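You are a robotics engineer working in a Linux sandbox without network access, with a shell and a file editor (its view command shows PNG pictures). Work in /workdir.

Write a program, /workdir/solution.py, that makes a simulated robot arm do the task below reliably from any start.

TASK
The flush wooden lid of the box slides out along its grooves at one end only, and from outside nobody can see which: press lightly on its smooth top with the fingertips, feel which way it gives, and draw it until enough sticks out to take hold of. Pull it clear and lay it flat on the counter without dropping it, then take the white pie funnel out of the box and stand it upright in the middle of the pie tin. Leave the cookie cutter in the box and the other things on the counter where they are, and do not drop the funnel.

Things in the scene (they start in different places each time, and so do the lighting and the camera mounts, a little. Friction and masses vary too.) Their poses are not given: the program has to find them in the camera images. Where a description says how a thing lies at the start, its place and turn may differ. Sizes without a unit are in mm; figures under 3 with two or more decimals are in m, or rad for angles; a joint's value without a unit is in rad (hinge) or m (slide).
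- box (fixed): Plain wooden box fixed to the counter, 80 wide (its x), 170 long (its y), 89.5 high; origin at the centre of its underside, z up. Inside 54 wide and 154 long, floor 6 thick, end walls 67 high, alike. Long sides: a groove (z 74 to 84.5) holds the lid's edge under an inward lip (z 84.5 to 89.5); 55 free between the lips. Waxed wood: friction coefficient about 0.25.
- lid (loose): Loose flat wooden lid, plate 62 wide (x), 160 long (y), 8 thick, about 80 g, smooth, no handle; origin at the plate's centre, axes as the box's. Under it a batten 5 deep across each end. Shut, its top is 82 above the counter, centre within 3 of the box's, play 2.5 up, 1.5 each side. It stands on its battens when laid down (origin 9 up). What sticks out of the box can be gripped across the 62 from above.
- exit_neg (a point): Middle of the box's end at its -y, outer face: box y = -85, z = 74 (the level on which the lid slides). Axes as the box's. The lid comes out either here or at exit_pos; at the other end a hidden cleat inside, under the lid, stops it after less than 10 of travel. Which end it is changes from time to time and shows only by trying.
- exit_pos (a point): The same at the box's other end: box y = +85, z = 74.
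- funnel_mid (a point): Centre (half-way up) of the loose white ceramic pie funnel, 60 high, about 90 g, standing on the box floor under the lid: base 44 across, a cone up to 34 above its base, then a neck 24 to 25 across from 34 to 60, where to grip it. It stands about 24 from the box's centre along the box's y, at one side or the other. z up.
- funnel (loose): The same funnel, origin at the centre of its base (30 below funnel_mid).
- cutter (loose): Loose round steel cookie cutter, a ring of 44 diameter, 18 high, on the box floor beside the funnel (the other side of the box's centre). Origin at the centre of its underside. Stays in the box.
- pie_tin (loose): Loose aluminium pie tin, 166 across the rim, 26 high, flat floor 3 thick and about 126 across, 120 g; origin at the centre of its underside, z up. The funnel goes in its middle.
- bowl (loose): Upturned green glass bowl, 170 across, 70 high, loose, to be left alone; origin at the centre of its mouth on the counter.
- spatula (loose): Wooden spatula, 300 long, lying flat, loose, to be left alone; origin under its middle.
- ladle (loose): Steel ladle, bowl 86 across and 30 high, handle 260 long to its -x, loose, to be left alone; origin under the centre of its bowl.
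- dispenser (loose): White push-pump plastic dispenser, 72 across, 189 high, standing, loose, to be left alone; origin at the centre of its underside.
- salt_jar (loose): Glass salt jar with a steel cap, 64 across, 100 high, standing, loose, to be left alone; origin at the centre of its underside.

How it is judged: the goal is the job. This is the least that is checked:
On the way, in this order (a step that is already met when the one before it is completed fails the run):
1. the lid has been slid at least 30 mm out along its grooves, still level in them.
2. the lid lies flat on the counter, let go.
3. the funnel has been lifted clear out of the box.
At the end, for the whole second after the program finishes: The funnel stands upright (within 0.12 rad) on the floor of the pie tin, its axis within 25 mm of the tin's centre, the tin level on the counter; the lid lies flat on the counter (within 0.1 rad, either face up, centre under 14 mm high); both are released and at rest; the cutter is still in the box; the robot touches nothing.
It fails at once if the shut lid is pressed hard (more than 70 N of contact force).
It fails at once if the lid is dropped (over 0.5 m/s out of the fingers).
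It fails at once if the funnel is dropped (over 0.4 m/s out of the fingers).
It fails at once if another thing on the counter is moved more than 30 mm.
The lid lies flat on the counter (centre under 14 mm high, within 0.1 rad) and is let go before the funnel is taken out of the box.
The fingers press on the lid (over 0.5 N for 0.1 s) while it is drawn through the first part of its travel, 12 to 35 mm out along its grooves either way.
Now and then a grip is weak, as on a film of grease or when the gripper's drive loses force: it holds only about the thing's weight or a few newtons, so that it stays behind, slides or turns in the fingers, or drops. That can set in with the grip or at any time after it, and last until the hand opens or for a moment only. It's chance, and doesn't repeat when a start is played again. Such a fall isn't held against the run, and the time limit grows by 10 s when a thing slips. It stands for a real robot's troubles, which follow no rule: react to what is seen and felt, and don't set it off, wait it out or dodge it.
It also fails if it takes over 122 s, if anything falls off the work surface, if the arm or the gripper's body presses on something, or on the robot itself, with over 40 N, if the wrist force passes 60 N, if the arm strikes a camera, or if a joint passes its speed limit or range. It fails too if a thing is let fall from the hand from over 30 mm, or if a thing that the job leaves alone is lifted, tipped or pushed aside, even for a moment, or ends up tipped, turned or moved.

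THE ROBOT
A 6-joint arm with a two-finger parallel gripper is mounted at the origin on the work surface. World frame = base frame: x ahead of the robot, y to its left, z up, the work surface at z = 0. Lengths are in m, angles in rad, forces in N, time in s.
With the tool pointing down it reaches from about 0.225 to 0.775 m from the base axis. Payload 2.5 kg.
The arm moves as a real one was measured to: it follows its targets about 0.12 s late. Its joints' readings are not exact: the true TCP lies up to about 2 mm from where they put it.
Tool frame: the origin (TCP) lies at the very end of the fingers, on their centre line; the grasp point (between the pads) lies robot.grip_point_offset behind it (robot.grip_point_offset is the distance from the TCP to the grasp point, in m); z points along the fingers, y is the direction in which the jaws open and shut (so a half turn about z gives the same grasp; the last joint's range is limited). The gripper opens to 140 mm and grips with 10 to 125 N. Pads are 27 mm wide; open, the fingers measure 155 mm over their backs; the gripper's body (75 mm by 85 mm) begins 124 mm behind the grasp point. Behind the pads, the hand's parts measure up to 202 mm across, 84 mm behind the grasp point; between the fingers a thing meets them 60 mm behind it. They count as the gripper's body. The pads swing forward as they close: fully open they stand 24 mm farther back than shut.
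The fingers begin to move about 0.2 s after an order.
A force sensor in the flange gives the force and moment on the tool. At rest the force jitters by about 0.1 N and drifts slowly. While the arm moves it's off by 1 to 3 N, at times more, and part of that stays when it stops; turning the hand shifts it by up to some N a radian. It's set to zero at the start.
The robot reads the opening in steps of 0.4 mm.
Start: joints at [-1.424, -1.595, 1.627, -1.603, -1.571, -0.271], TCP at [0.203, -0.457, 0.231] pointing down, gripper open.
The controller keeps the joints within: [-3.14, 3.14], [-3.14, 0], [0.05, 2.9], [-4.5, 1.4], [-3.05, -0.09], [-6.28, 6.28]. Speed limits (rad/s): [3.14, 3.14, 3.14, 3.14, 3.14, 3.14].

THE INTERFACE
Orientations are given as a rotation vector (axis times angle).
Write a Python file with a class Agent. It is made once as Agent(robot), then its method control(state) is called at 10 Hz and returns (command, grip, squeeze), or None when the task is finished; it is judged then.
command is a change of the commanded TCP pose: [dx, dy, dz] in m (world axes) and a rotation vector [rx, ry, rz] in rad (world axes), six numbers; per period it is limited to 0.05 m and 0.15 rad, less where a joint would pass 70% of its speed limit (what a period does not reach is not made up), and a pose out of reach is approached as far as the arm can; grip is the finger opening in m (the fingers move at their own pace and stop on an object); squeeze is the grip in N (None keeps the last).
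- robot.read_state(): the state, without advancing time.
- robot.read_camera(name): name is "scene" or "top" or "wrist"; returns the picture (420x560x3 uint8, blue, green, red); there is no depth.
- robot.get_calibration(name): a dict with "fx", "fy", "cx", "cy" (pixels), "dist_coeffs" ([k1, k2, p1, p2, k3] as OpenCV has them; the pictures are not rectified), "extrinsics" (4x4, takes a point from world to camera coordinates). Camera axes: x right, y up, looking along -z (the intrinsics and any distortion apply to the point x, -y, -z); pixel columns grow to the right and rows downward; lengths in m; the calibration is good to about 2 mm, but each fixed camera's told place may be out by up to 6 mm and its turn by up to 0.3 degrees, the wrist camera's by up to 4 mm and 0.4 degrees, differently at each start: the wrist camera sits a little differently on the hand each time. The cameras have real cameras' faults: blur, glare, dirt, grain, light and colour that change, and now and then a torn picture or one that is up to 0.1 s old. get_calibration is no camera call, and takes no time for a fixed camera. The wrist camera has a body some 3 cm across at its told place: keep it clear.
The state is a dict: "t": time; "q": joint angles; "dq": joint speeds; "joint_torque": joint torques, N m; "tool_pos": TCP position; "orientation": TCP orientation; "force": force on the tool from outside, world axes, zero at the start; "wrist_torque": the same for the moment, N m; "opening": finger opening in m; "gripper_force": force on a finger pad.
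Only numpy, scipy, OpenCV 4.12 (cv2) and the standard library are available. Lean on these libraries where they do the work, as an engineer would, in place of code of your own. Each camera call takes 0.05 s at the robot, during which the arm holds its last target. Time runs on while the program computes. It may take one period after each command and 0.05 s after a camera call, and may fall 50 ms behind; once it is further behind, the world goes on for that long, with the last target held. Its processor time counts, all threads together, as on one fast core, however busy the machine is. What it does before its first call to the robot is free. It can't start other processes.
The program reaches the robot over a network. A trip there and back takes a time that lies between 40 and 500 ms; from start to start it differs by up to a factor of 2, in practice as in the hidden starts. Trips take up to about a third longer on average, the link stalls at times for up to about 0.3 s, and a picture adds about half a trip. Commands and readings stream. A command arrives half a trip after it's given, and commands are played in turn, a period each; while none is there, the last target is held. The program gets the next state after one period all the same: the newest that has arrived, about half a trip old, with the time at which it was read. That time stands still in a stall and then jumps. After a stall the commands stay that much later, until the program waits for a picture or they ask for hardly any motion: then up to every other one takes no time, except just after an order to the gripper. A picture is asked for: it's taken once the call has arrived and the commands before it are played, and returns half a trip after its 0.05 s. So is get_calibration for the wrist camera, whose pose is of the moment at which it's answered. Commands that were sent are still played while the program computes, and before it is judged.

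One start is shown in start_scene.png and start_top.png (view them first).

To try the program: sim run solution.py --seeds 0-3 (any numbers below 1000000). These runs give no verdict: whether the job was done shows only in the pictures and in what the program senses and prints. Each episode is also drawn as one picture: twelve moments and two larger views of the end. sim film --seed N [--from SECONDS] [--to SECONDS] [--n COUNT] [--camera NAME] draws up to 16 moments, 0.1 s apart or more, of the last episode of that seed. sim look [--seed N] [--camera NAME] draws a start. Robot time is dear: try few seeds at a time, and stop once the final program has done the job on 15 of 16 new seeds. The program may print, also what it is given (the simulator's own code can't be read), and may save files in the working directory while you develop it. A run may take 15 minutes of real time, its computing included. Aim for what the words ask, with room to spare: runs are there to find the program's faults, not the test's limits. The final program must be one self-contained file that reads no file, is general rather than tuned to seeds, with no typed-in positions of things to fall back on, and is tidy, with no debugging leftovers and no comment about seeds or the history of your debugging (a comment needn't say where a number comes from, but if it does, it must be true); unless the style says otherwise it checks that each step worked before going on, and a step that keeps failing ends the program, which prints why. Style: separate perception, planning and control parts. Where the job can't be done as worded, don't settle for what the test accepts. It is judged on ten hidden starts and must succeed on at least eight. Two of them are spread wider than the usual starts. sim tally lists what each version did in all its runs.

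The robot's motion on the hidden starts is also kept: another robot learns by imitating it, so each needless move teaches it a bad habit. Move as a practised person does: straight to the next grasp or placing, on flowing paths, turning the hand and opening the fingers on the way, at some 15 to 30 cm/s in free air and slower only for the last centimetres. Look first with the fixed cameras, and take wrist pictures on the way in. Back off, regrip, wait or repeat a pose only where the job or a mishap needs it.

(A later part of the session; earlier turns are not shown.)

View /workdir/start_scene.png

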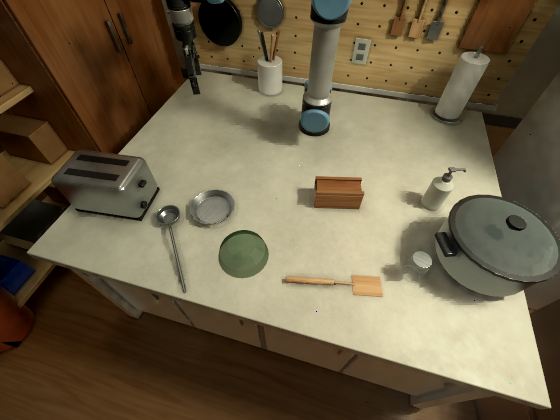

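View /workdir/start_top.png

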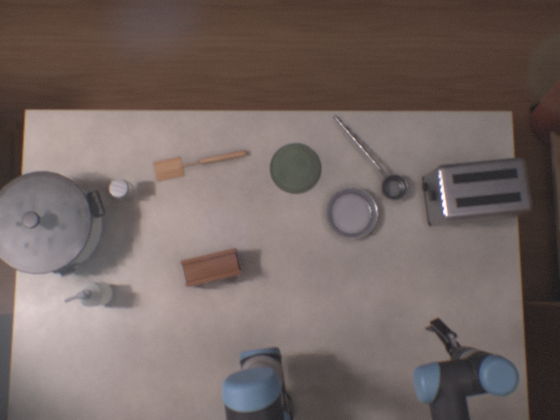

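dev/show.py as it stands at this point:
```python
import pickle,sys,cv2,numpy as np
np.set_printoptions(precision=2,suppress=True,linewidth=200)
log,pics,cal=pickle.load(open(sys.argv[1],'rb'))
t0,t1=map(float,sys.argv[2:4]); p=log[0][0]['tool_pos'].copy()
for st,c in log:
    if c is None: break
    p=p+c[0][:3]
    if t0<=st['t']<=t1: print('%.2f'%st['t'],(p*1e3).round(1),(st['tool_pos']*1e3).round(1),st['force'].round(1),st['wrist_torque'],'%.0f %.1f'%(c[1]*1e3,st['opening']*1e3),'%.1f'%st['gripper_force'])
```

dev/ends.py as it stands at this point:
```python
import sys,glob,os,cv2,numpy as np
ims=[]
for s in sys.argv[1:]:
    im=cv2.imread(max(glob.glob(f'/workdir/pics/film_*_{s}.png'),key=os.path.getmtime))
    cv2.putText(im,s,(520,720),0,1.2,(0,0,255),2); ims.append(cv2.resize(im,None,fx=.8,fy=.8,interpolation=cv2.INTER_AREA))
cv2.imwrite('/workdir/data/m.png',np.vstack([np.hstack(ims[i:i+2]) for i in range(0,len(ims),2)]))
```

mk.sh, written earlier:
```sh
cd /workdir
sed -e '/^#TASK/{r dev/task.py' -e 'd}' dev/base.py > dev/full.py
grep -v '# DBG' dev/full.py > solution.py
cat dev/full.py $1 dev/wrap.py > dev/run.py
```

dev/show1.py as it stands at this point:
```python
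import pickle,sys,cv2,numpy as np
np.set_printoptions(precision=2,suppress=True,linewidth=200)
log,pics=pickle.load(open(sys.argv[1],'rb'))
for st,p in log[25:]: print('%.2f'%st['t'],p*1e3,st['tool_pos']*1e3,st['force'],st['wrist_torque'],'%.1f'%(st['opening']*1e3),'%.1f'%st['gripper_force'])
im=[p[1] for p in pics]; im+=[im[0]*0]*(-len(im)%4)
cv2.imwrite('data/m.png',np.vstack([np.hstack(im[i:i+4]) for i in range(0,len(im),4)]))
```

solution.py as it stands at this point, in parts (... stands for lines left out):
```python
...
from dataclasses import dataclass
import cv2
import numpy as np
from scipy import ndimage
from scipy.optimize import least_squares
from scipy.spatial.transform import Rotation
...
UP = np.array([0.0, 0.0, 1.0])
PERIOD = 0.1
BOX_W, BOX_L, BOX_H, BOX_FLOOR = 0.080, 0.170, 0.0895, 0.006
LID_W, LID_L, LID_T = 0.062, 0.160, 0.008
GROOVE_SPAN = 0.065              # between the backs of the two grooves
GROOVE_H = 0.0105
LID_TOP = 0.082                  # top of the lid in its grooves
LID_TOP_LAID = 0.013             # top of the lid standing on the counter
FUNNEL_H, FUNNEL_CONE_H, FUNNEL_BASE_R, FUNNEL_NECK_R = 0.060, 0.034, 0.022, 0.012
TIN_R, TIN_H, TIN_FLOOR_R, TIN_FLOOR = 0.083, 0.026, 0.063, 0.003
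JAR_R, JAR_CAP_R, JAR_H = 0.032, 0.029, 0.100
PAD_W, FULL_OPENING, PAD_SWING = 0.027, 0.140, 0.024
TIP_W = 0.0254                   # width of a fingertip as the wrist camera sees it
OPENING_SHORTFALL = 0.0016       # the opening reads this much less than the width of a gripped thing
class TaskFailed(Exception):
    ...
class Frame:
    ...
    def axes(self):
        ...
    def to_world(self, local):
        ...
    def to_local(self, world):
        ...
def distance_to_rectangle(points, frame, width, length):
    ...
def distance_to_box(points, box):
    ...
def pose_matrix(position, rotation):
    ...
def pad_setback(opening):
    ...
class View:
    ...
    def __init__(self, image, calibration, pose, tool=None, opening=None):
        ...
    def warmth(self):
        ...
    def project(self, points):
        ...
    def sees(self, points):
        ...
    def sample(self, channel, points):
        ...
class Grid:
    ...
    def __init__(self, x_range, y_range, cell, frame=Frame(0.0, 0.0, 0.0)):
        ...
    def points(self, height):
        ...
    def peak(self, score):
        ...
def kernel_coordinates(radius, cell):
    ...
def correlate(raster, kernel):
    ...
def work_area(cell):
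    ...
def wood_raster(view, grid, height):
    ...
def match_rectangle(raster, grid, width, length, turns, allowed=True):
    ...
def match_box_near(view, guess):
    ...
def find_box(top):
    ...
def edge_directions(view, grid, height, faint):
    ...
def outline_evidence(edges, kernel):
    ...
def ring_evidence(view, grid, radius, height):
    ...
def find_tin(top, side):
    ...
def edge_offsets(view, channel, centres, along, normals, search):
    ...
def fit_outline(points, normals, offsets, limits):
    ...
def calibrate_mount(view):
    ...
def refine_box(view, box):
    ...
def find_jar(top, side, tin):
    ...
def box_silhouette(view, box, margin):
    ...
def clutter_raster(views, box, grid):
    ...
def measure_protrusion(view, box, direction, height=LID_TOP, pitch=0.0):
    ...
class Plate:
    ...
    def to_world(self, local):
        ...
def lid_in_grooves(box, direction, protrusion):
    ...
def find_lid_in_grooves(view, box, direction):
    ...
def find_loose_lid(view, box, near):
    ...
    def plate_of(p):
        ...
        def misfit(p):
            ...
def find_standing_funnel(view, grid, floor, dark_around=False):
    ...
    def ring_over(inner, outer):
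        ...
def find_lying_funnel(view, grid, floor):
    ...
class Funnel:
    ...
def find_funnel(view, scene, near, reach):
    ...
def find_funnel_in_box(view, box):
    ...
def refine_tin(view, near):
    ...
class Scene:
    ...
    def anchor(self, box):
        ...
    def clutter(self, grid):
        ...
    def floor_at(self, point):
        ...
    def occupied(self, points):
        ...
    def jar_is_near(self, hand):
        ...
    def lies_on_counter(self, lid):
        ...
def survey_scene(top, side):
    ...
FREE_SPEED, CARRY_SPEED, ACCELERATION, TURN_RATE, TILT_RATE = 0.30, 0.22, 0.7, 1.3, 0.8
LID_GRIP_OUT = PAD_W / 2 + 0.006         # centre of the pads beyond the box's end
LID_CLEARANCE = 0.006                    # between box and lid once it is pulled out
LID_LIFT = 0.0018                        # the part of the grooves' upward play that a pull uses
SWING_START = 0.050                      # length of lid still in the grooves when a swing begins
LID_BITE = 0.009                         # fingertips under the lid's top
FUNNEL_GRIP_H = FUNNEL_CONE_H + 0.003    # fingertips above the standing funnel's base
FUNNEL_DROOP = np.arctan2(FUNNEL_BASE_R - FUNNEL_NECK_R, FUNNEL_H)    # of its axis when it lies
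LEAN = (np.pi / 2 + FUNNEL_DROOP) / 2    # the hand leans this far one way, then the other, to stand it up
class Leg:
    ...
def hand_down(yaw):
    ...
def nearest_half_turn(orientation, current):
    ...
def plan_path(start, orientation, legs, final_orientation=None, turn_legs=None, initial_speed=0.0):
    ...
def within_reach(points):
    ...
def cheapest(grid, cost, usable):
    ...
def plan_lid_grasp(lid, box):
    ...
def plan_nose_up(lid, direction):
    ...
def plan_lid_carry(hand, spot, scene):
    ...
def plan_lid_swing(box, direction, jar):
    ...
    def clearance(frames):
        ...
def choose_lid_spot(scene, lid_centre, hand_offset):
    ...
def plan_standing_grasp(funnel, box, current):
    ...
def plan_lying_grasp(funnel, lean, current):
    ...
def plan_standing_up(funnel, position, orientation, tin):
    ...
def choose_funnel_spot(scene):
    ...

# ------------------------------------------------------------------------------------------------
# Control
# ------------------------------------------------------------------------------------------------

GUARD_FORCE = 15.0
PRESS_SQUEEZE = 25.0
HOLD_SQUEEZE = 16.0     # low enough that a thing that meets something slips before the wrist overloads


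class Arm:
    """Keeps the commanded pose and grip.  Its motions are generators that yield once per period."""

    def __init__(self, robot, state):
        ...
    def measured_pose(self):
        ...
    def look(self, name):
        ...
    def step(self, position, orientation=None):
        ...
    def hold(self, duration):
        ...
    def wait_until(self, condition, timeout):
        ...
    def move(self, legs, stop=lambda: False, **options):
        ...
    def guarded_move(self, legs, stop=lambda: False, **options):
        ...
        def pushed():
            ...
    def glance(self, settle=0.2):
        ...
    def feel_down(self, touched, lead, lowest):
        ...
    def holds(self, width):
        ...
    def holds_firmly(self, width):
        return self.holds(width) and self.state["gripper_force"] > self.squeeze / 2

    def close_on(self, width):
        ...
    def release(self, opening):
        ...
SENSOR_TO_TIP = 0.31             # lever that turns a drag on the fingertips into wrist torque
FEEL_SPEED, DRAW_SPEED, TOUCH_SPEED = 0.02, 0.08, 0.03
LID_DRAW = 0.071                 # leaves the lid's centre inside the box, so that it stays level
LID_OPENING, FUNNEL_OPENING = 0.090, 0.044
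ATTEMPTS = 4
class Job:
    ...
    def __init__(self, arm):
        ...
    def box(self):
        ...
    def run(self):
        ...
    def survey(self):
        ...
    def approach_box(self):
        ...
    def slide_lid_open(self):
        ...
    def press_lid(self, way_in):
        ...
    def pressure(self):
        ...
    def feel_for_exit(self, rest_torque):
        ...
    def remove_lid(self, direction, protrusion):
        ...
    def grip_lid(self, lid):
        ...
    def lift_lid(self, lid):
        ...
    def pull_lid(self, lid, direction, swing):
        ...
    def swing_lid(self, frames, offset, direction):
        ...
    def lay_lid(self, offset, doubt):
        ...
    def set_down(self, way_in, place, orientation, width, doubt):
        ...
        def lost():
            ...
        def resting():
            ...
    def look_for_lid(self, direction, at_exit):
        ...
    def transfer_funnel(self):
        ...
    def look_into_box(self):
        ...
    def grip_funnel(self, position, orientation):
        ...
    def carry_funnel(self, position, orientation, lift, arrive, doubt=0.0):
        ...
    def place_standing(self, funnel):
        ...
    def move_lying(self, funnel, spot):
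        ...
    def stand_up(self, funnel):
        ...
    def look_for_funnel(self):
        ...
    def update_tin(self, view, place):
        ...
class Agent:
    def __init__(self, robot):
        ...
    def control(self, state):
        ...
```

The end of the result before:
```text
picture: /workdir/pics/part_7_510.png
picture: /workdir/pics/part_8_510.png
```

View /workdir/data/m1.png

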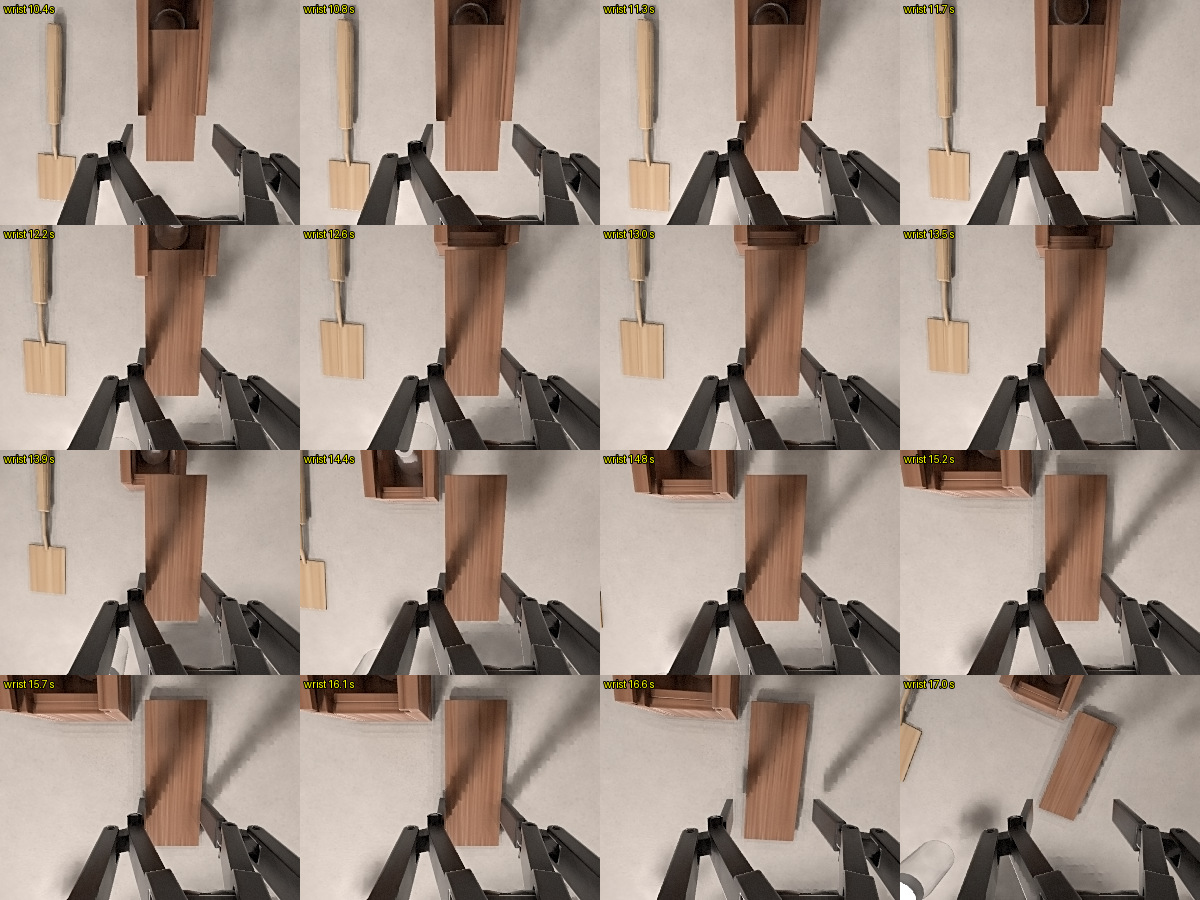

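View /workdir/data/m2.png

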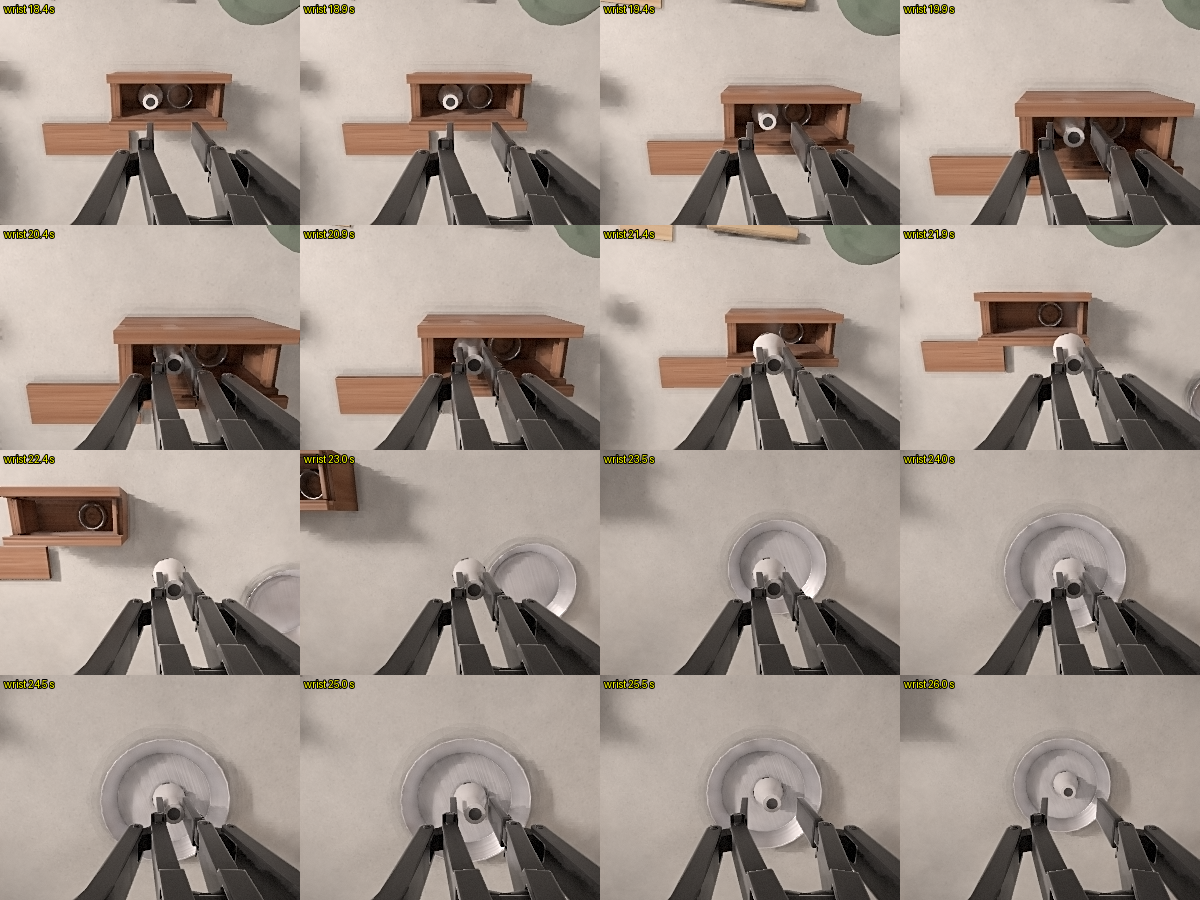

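```bash
cd /workdir && sim run dev/run.py --seeds 510 | grep -v drawn; python3 - <<'E'
import pickle,glob,os,numpy as np
f=max(glob.glob('data/r_*.pkl'),key=os.path.getmtime); log,_,_=pickle.load(open(f,'rb'))
F=np.array([np.linalg.norm(s['force']) for s,c in log]); t=log[F.argmax()][0]['t']; print(f,t,F.max())
os.system(f'python3 dev/show.py {f} {t-1.5} {t+1.2}')
E
```

```text
seed 510: ran (27.82 s, 0.76 s of it while the program computed)
  peaks (forces smoothed over 0.04 s; joint_speed as a share of its limit): {'wrist_N': 10.84, 'joint_speed': 0.52}
  printed:
    survey 0.564 0.07 -0.06 0.73 [ 0.375 -0.318  0.   ] 0.61
    /workdir/data/r_292344.pkl
    2.0:0.36/7 4.0:0.35/7 6.0:0.36/7 7.6:0.36/7 10.0:0.36/7 12.0:0.35/7 14.0:0.36/7 protrusion 1 0.063
    jar [ 0.618 -0.536  0.   ] 0.54
    pulled 0.16494397107193454 0.060799 20.20842880010605
    spot [-0.085       0.20800989  0.        ] [0.50081692 0.27619585 0.        ]
    set down True False 0.2 [-0.8 -1.3  3.2] 15.2167
    in box [-0.002  0.025  0.006] 1.07
    set down True False -0.0 [-1.5  2.9  2.8] 24.4583
    tin moved by [1.11022302e-16 6.00000000e-03 0.00000000e+00] 0.52
    standing [ 0.38951741 -0.32300915  0.003     ] 1.13
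    funnel Funnel(base=array([ 0.38951741, -0.32300915,  0.003     ]), heading=None) [ 0.00021624 -0.00628012  0.003     ] 26.3333
    Done: the lid lies on the counter and the funnel stands in the tin.
1 run
5.38 [578.3  65.3  90.7] [568.   68.7 135.3] [-0.1 -0.6  0.2] [-0.02 -0.01 -0.03] 0 109.3 0.0
5.47 [578.3  65.3  87.6] [570.5  67.9 125.3] [-0.4 -2.   0.1] [-0.04  0.   -0.04] 0 84.3 0.0
5.58 [578.3  65.3  84.7] [573.1  67.  115. ] [-0.3 -1.4 -0.2] [-0.03  0.   -0.03] 0 59.3 0.0
5.67 [578.3  65.3  82.4] [575.7  66.1 104.8] [-0.6 -1.7 -0.3] [-0.03 -0.02 -0.03] 0 34.3 0.0
5.76 [578.3  65.3  82.4] [577.2  65.6  97.4] [-0.4 -1.1 -0.6] [-0.03 -0.01 -0.03] 0 13.4 0.0
5.85 [578.3  65.3  82.4] [577.9  65.3  91.7] [-0.2 -1.1 -0.9] [-0.03  0.01 -0.02] 0 0.0 0.0
5.97 [578.3  65.3  82.4] [578.2  65.3  87.2] [-0.  -1.4  0.8] [-0.04 -0.02 -0.04] 0 0.0 0.0
6.08 [578.3  65.3  82.4] [578.3  65.2  84.4] [ 0.2 -1.3  0.3] [-0.02 -0.02 -0.03] 0 0.0 0.0
6.17 [578.3  65.3  81.9] [578.2  65.3  82.8] [ 0.1 -1.5 -0.1] [-0.03  0.   -0.03] 0 0.0 0.0
6.28 [578.3  65.3  81.6] [578.3  65.3  82.5] [-0.9 -1.1  1.5] [-0.01  0.27 -0.02] 0 -0.0 0.8
6.38 [578.3  65.3  81.6] [578.3  65.2  82.5] [-1.2 -1.1  1.6] [-0.01  0.3  -0.02] 0 -0.0 0.8
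6.47 [578.3  65.3  81.6] [578.3  65.3  82.5] [-1.3 -1.2  1.5] [-0.01  0.3  -0.02] 0 -0.0 0.9
6.58 [578.3  65.3  81.7] [578.4  65.3  82.5] [-2.6 -1.3  5.3] [ 0.03  0.68 -0.02] 0 0.0 2.7
6.67 [578.4  67.3  81.7] [578.5  65.2  82.4] [-3.4 -1.1  9.1] [ 0.07  1.06 -0.02] 0 0.0 4.6
6.78 [578.4  69.3  81.7] [578.6  65.2  82.4] [-3.9 -1.2 10.3] [ 0.08  1.16 -0.03] 0 0.0 5.1
6.88 [578.5  71.3  81.7] [578.6  65.3  82.4] [-3.9 -1.4 10.3] [ 0.07  1.19 -0.03] 0 0.0 5.2
6.97 [578.6  73.3  81.7] [578.6  65.3  82.4] [-3.6 -1.2 10. ] [ 0.07  1.13 -0.02] 0 0.0 4.9
7.08 [578.7  75.3  81.7] [578.7  65.7  82.4] [-1.2 -4.   7.6] [-0.83  0.36 -0.02] 0 0.0 3.8
7.17 [578.7  77.3  81.7] [578.9  67.3  82.4] [-0.5 -3.4  7.2] [-0.83  0.06 -0.03] 0 -0.0 3.6
7.28 [578.8  79.3  81.7] [579.   69.2  82.4] [-0.6 -3.9  7.2] [-0.83  0.05 -0.03] 0 -0.0 3.6
7.38 [578.9  81.3  81.7] [579.1  71.2  82.4] [-0.6 -4.   7.1] [-0.83  0.05 -0.04] 0 -0.0 3.6
7.46 [578.9  83.3  81.7] [579.1  72.9  82.4] [-0.6 -4.3  7.4] [-0.84  0.04 -0.05] 0 -0.0 3.6
7.58 [579.   85.3  81.7] [579.2  75.2  82.4] [-0.9 -3.5  7.8] [-0.84  0.05 -0.04] 0 -0.0 3.6
7.67 [579.1  87.3  81.7] [579.3  77.2  82.4] [-0.7 -3.7  7.4] [-0.83  0.04 -0.04] 0 -0.0 3.6
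7.78 [579.3  92.6  81.7] [579.4  79.2  82.4] [-0.7 -4.1  7.7] [-0.84  0.03 -0.04] 0 -0.0 3.6
7.88 [579.6 100.6  81.7] [579.4  81.2  82.4] [-0.1 -3.8  7.7] [-0.84  0.02 -0.05] 0 -0.0 3.7
7.96 [579.9 108.5  81.7] [579.5  82.9  82.4] [-0.1 -3.8  7.6] [-0.83  0.04 -0.04] 0 -0.0 3.7
8.07 [580.1 116.5  81.7] [579.6  85.2  82.4] [-0.4 -4.6  7.4] [-0.85  0.04 -0.03] 0 -0.0 3.7
data/r_292344.pkl 6.875 11.115161570811122
```

```bash
cd /workdir && python3 - <<'E'
import cv2,numpy as np
im=cv2.imread('pics/part_8_510.png'); out=[]
for k in range(4,14):
    t=im[k//4*225:k//4*225+225,k%4*300:k%4*300+300]
    c=t[100:160,148:200]; g=cv2.cvtColor(t,cv2.COLOR_BGR2GRAY).astype(np.float32)
    if k==4: ref=None
    big=cv2.resize(c,None,fx=7,fy=7,interpolation=cv2.INTER_CUBIC); cv2.line(big,(0,280),(364,280),(0,255,0)); cv2.line(big,(185,0),(185,420),(0,255,0)); cv2.putText(big,str(k),(5,25),0,.8,(0,0,255),2); out.append(big)
    G=cv2.resize(g[130:150,164:184],None,fx=10,fy=10,interpolation=cv2.INTER_CUBIC)
    best=max(((cv2.minMaxLoc(cv2.matchTemplate(G,cv2.circle(np.ones((150,150),np.float32),(75,75),r,0,-1),cv2.TM_CCOEFF_NORMED))[1::2],r) for r in range(50,72,2)))
    print(k,best)
cv2.imwrite('data/m.png',np.vstack([np.hstack(out[:5]),np.hstack(out[5:])]))
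E
```

View /workdir/data/m.png

```text
4 ((0.8438259959220886, (27, 28)), 64)
5 ((0.8638916611671448, (27, 28)), 64)
6 ((0.8488292098045349, (26, 28)), 64)
7 ((0.8773570656776428, (27, 28)), 64)
8 ((0.830062747001648, (26, 29)), 64)
9 ((0.8447876572608948, (27, 28)), 64)
10 ((0.8511345982551575, (24, 18)), 64)
11 ((0.8431577086448669, (24, 17)), 64)
12 ((0.8466973900794983, (23, 18)), 64)
13 ((0.8535208702087402, (36, 19)), 64)
```

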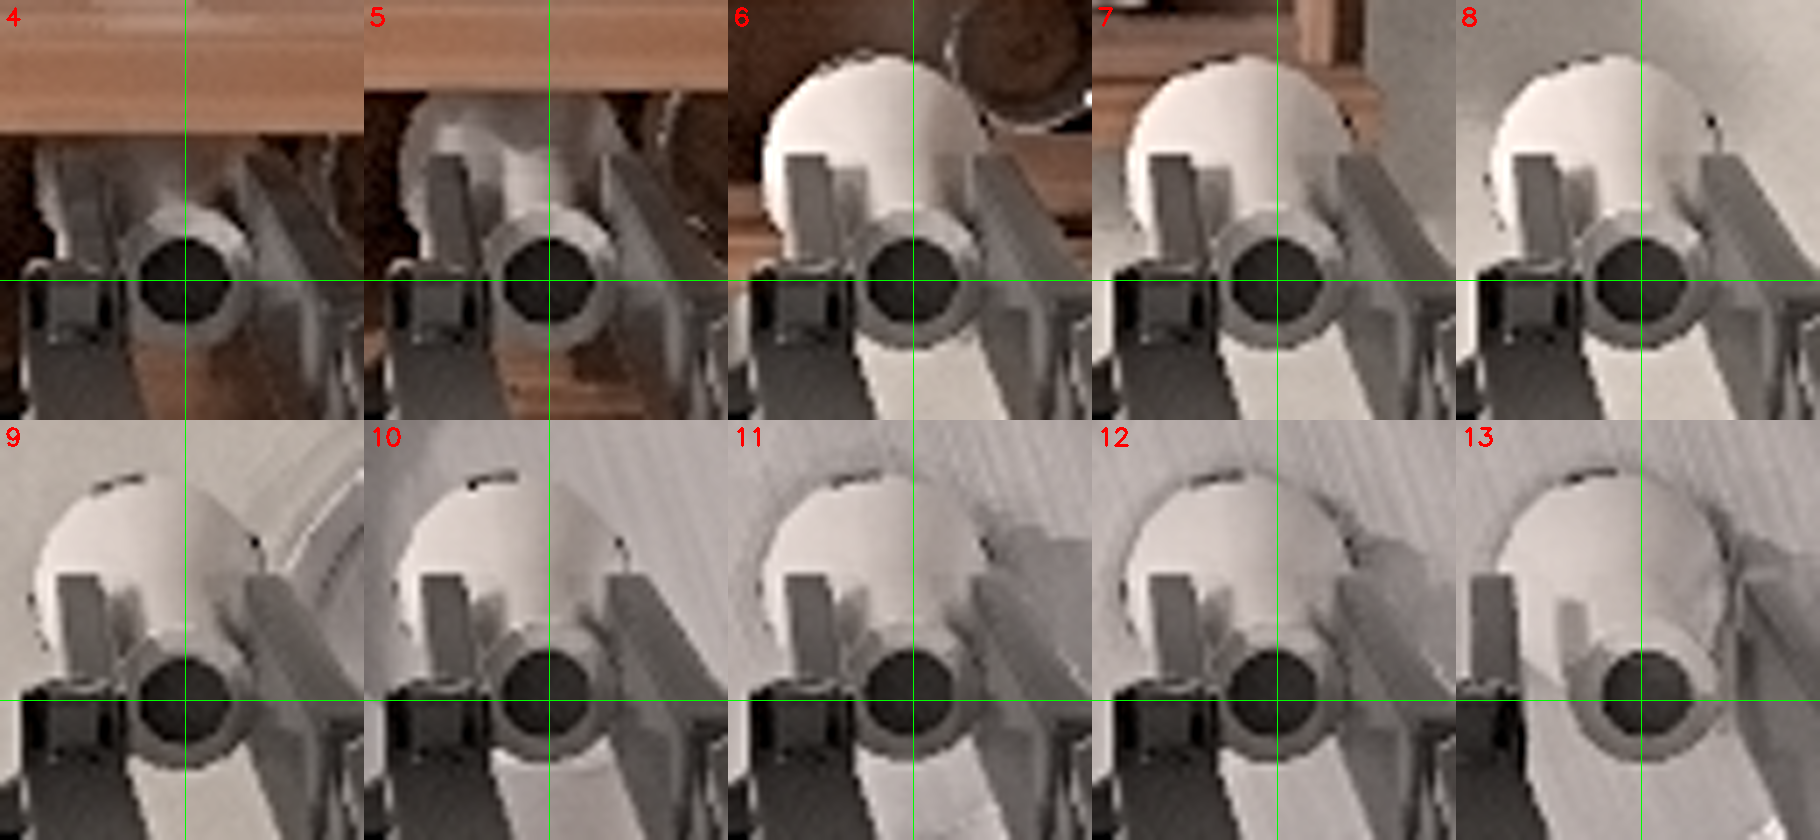

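```bash
cd /workdir && python3 - <<'E'
import pickle,glob,os,numpy as np
for f in sorted(glob.glob('data/r_*.pkl'),key=os.path.getmtime):
    log,_,_=pickle.load(open(f,'rb'))
    run=[]
    for s,c in log:
        if c is None: continue
        w=s['opening']
        if c[1]<0.045 and c[1]>0.001 and abs(c[1]-0.044)>1e-4 and w-c[1]>0.015 and w-c[1]<0.0225 and s['gripper_force']<c[2]*0.9 and s['gripper_force']>0.01: run.append((round(s['t'],1),round(w*1e3),round(s['gripper_force'],1)))
    if len(run)>2: print(f,run[:14])
E
sed -i 's/^HOLD_SQUEEZE = 16.0 /HOLD_SQUEEZE = 10.0 /' dev/base.py
cat > dev/creep.py <<'E'
_psg=plan_standing_grasp
def plan_standing_grasp(f,b,c):
    p,o=_psg(f,b,c); return p+0.006*UP,o
E
sh dev/mk.sh dev/creep.py; sim run dev/run.py --seeds 510,511 | grep -v drawn; sim tally | tail -2
```

```text
data/r_079968.pkl [(10.4, 61, 11.9), (10.5, 62, 6.1), (10.6, 62, 5.9), (10.7, 62, 5.9), (10.8, 62, 5.9), (10.9, 62, 5.8), (18.6, 24, 2.5), (18.7, 24, 1.9), (18.8, 24, 0.8), (18.9, 23, 1.9)]
data/r_710957.pkl [(33.6, 24, 4.2), (33.7, 24, 3.1), (33.8, 24, 3.0), (33.9, 24, 2.8), (34.0, 24, 2.5)]
data/r_392416.pkl [(30.9, 62, 8.6), (31.0, 62, 3.8), (31.1, 62, 3.7), (31.2, 62, 3.7), (31.3, 62, 3.7), (31.8, 62, 3.7), (31.9, 62, 3.7), (32.0, 62, 3.7), (32.1, 62, 3.7), (32.2, 62, 3.7)]
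seed 510: ran (26.71 s, 0.33 s of it while the program computed)
  peaks (forces smoothed over 0.04 s; joint_speed as a share of its limit): {'wrist_N': 40.93, 'joint_speed': 0.52}
  printed:
    survey 0.564 0.07 -0.06 0.73 [ 0.375 -0.318  0.   ] 0.61
    /workdir/data/r_292344.pkl
    2.0:0.35/7 4.0:0.35/7 5.9:0.35/7 8.0:0.35/7 10.0:0.35/7 11.9:0.35/7 14.0:0.35/7 protrusion 1 0.063
    jar [ 0.618 -0.536  0.   ] 0.54
    pulled 0.16494465294112848 0.061172000000000004 13.189258575439453
    spot [-0.085       0.20800922  0.        ] [0.50096412 0.27632437 0.        ]
    set down True False 0.2 [-1.  -1.2  2.7] 14.8583
    in box [-0.002  0.025  0.006] 1.02
    set down True False 5.5 [-5.5  8.5 27.1] 23.4083
    tin moved by [1.11022302e-16 6.00000000e-03 0.00000000e+00] 0.5
    standing [ 0.3894723 -0.3236763  0.003    ] 1.08
    funnel Funnel(base=array([ 0.3894723, -0.3236763,  0.003    ]), heading=None) [ 0.00016336 -0.00702528  0.003     ] 25.2833
    Done: the lid lies on the counter and the funnel stands in the tin.
seed 511: ran (27.66 s, 0.71 s of it while the program computed)
  peaks (forces smoothed over 0.04 s; joint_speed as a share of its limit): {'wrist_N': 39.21, 'joint_speed': 0.54}
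  printed:
    survey 0.51 -0.064 0.19 0.88 [ 0.595 -0.28   0.   ] 0.62
    /workdir/data/r_278413.pkl
    1.6:0.31/8 3.7:0.31/8 5.7:0.31/8 7.6:0.31/8 9.6:0.31/8 11.4:0.31/8 13.5:0.31/8 protrusion 1 0.063
    jar [0.66  0.432 0.   ] 0.81
    pulled 0.16548903757393146 0.061172000000000004 13.139596581459045
    spot [3.78619108e-16 2.11464729e-01 0.00000000e+00] [0.4682942 0.1509487 0.       ]
    set down True False 0.2 [-2.  -0.9  4. ] 13.85
    in box [3.26805004e-17 2.50000000e-02 6.00000000e-03] 0.74
    set down False True 30.5 [ 1.4  1.6 -1.1] 18.8583
    The funnel slipped; looking for it.
    standing [ 0.50697795 -0.03163513  0.006     ] 0.86
    funnel Funnel(base=array([ 0.50697795, -0.03163513,  0.006     ]), heading=None) [-0.0891473   0.24076247  0.006     ] 19.6667
    set down True False 6.0 [-4.2  5.7 27.5] 24.3417
    tin moved by [0.008 0.002 0.   ] 0.49
    standing [ 0.59668639 -0.27315881  0.003     ] 1.02
    funnel Funnel(base=array([ 0.59668639, -0.27315881,  0.003     ]), heading=None) [-0.00743886 -0.00276121  0.003     ] 26.1833
    Done: the lid lies on the counter and the funnel stands in the tin.
2 run
version 20, dev/run.py: 2 runs, on seeds 510-511; peak wrist force 41 N, highest fall 0 mm, largest shift of a thing to be left alone 0 mm
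The program as it stands hasn't run.
```

```bash
cd /workdir && python3 dev/show.py data/r_292344.pkl 22.4 24.3; python3 dev/show.py data/r_278413.pkl 17.4 19
```

```text
22.42 [ 389.3 -322.7   76.9] [ 411.4 -274.8  129.5] [-1.8  2.2 -0.6] [0.08 0.04 0.02] 2 23.1 11.9
22.50 [ 389.3 -322.7   62.8] [ 404.5 -290.2  126.1] [-1.8  2.  -0. ] [0.03 0.06 0.03] 2 23.1 11.9
22.62 [ 389.3 -322.7   54.3] [ 396.6 -307.3  116.7] [-1.3  1.8 -0. ] [-0.    0.06  0.01] 2 23.1 11.9
22.72 [ 389.3 -322.7   51.6] [ 392.3 -316.6  104.6] [-1.2  2.2  0.4] [0.01 0.06 0.02] 2 23.1 11.9
22.81 [ 389.3 -322.7   48.6] [ 390.3 -320.9   91.3] [-1.2  2.   0.1] [0.01 0.07 0.01] 2 23.1 11.9
22.92 [ 389.3 -322.7   45.7] [ 389.5 -322.4   75.4] [-0.5  2.1 -0. ] [0.07 0.05 0.02] 2 23.1 11.9
23.01 [ 389.3 -322.7   42.7] [ 389.2 -322.5   63.7] [-1.7  2.4 -2. ] [0.07 0.04 0.02] 2 23.1 11.9
23.11 [ 389.3 -322.7   40.4] [ 389.2 -322.5   55.7] [-1.7  2.5 -1.2] [0.09 0.04 0.02] 2 23.1 11.9
23.21 [ 389.3 -322.7   40.4] [ 389.3 -322.6   51.7] [-0.8  2.3 -0.7] [0.07 0.03 0.02] 2 23.1 11.9
23.32 [ 389.3 -322.7   40.4] [ 389.3 -322.6   48.3] [-0.9  2.8 -0.5] [0.1  0.02 0.02] 2 23.1 11.9
23.41 [ 389.3 -322.7   40.4] [ 389.4 -322.8   45.9] [-5.5  8.5 27.1] [1.97 1.47 0.01] 56 23.1 14.1
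23.50 [ 389.3 -322.7   40.4] [ 390.1 -323.6   44.9] [-5.4  9.9 34.9] [2.67 1.44 0.03] 56 23.1 15.2
23.62 [ 389.3 -322.7   40.4] [ 390.4 -323.7   43.1] [-4.6 10.9 37.8] [2.89 1.22 0.04] 56 23.1 16.5
23.71 [ 389.3 -322.7   43.5] [ 390.5 -323.7   42.8] [-5.3 11.3 39.4] [3.18 1.37 0.03] 56 23.1 16.8
23.80 [ 389.3 -322.7   52.2] [ 390.5 -323.7   42.9] [-5.5 11.6 40.1] [3.33 1.5  0.03] 56 23.1 16.9
23.92 [ 389.3 -322.7   66.9] [ 390.3 -323.6   42.5] [-1.   1.9 -0.2] [0.04 0.05 0.03] 56 27.2 0.0
24.02 [ 389.3 -322.7   85.2] [ 389.3 -322.7   40.7] [-1.2  2.4  0.5] [0.09 0.03 0.02] 56 51.8 0.0
24.12 [ 389.3 -322.7  103.5] [ 389.3 -322.6   41.4] [-0.6  2.1 -0.1] [0.08 0.03 0.01] 56 56.0 0.0
24.22 [ 389.3 -322.7  118.2] [ 389.2 -322.5   45.6] [-0.8  2.6 -0.7] [0.07 0.04 0.02] 56 56.0 0.0
24.30 [ 389.3 -322.7  127. ] [ 389.2 -322.5   53.1] [-0.4  2.4 -0.6] [0.09 0.04 0.02] 56 56.0 0.0
17.45 [506.  -31.7  52.5] [504.5 -34.3 104.8] [ 1.1  1.5 -0.2] [ 0.14 -0.07 -0.02] 44 44.0 0.0
17.55 [506.  -31.7  49.3] [505.8 -32.2  92.9] [ 1.1  1.9 -0. ] [ 0.1  -0.05 -0.02] 44 44.0 0.0
17.66 [506.  -31.7  49.3] [506.1 -31.8  80.2] [1.2 1.8 0.1] [ 0.07 -0.03 -0.02] 2 44.0 0.0
17.76 [506.  -31.7  49.3] [506.1 -31.7  68.7] [1.5 1.6 0.8] [ 0.09 -0.03 -0.03] 2 44.0 0.0
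17.86 [506.  -31.7  49.3] [506.  -31.7  58.2] [ 1.1  1.5 -1.1] [ 0.07 -0.03 -0.02] 2 44.0 0.0
17.95 [506.  -31.7  49.3] [505.9 -31.6  52.2] [0.7 2.  0.2] [ 0.07 -0.03 -0.02] 2 44.0 0.0
18.05 [506.  -31.7  49.3] [505.9 -31.6  49.8] [1.2 1.7 0.3] [ 0.06 -0.04 -0.02] 2 44.0 0.0
18.15 [506.  -31.7  49.3] [506.  -31.7  49.3] [1.4 1.8 0.4] [ 0.07 -0.04 -0.02] 2 33.9 0.0
18.26 [506.  -31.7  52.7] [506.1 -31.7  49.4] [0.9 2.4 2.6] [ 0.15  0.08 -0.02] 2 23.1 12.5
18.36 [506.  -31.7  62.8] [506.1 -31.7  49.3] [0.8 2.4 2.5] [ 0.16  0.1  -0.02] 2 23.1 12.5
18.46 [506.  -31.7  79.2] [506.1 -31.7  49.3] [1.  2.2 1. ] [ 0.08 -0.06 -0.02] 2 23.9 5.4
18.56 [506.  -31.7  96.9] [506.  -31.6  49.4] [1.  2.3 0.2] [ 0.08 -0.04 -0.02] 2 23.9 3.7
18.65 [506.  -31.7 114.6] [505.9 -31.6  51. ] [ 0.9  2.1 -0.9] [ 0.05 -0.04 -0.02] 2 23.9 2.9
18.74 [506.  -31.7 132.3] [505.8 -31.6  56.5] [ 1.3  2.8 -1.2] [ 0.07 -0.05 -0.02] 2 23.9 1.8
18.86 [506.  -31.7 132.3] [506.  -31.6  70.8] [ 1.4  1.6 -1.1] [ 0.08 -0.05 -0.03] 44 8.6 0.0
18.95 [506.  -31.7 132.3] [506.2 -31.7  85.8] [ 1.2  2.2 -0.7] [ 0.07 -0.04 -0.02] 44 1.9 0.0
```

```bash
cd /workdir && sed -i 's/self.state\["gripper_force"\] > self.squeeze \/ 2/self.state["gripper_force"] > 0.8 * self.squeeze/' dev/base.py && sh dev/mk.sh && grep -n "SQUEEZE =\|0.8 \* self.squeeze" solution.py && sim run solution.py --seeds 600-603 | grep -v drawn; sim tally | tail -1; python3 dev/ends.py 600 601 602 603
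```

View /workdir/data/m.png

```text
814:PRESS_SQUEEZE = 25.0
815:HOLD_SQUEEZE = 10.0     # low enough that a thing that meets something slips before the wrist overloads
907:        return self.holds(width) and self.state["gripper_force"] > 0.8 * self.squeeze
seed 600: ran (28.6 s, 0.62 s of it while the program computed)
  peaks (forces smoothed over 0.04 s; joint_speed as a share of its limit): {'wrist_N': 9.32, 'joint_speed': 0.31}
  printed:
    Done: the lid lies on the counter and the funnel stands in the tin.
seed 601: ran (28.47 s, 0.59 s of it while the program computed)
  peaks (forces smoothed over 0.04 s; joint_speed as a share of its limit): {'wrist_N': 7.9, 'joint_speed': 0.48}
  printed:
    Done: the lid lies on the counter and the funnel stands in the tin.
seed 602: ran (31.39 s, 0.6 s of it while the program computed)
  peaks (forces smoothed over 0.04 s; joint_speed as a share of its limit): {'wrist_N': 8.91, 'joint_speed': 0.47}
  printed:
    Done: the lid lies on the counter and the funnel stands in the tin.
seed 603: ran (28.93 s, 0.69 s of it while the program computed)
  peaks (forces smoothed over 0.04 s; joint_speed as a share of its limit): {'wrist_N': 9.72, 'joint_speed': 0.49}
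  printed:
    Done: the lid lies on the counter and the funnel stands in the tin.
4 run
version 21, solution.py as it stands: 4 runs, on seeds 600-603; peak wrist force 10 N, highest fall 0 mm, largest shift of a thing to be left alone 0 mm
```

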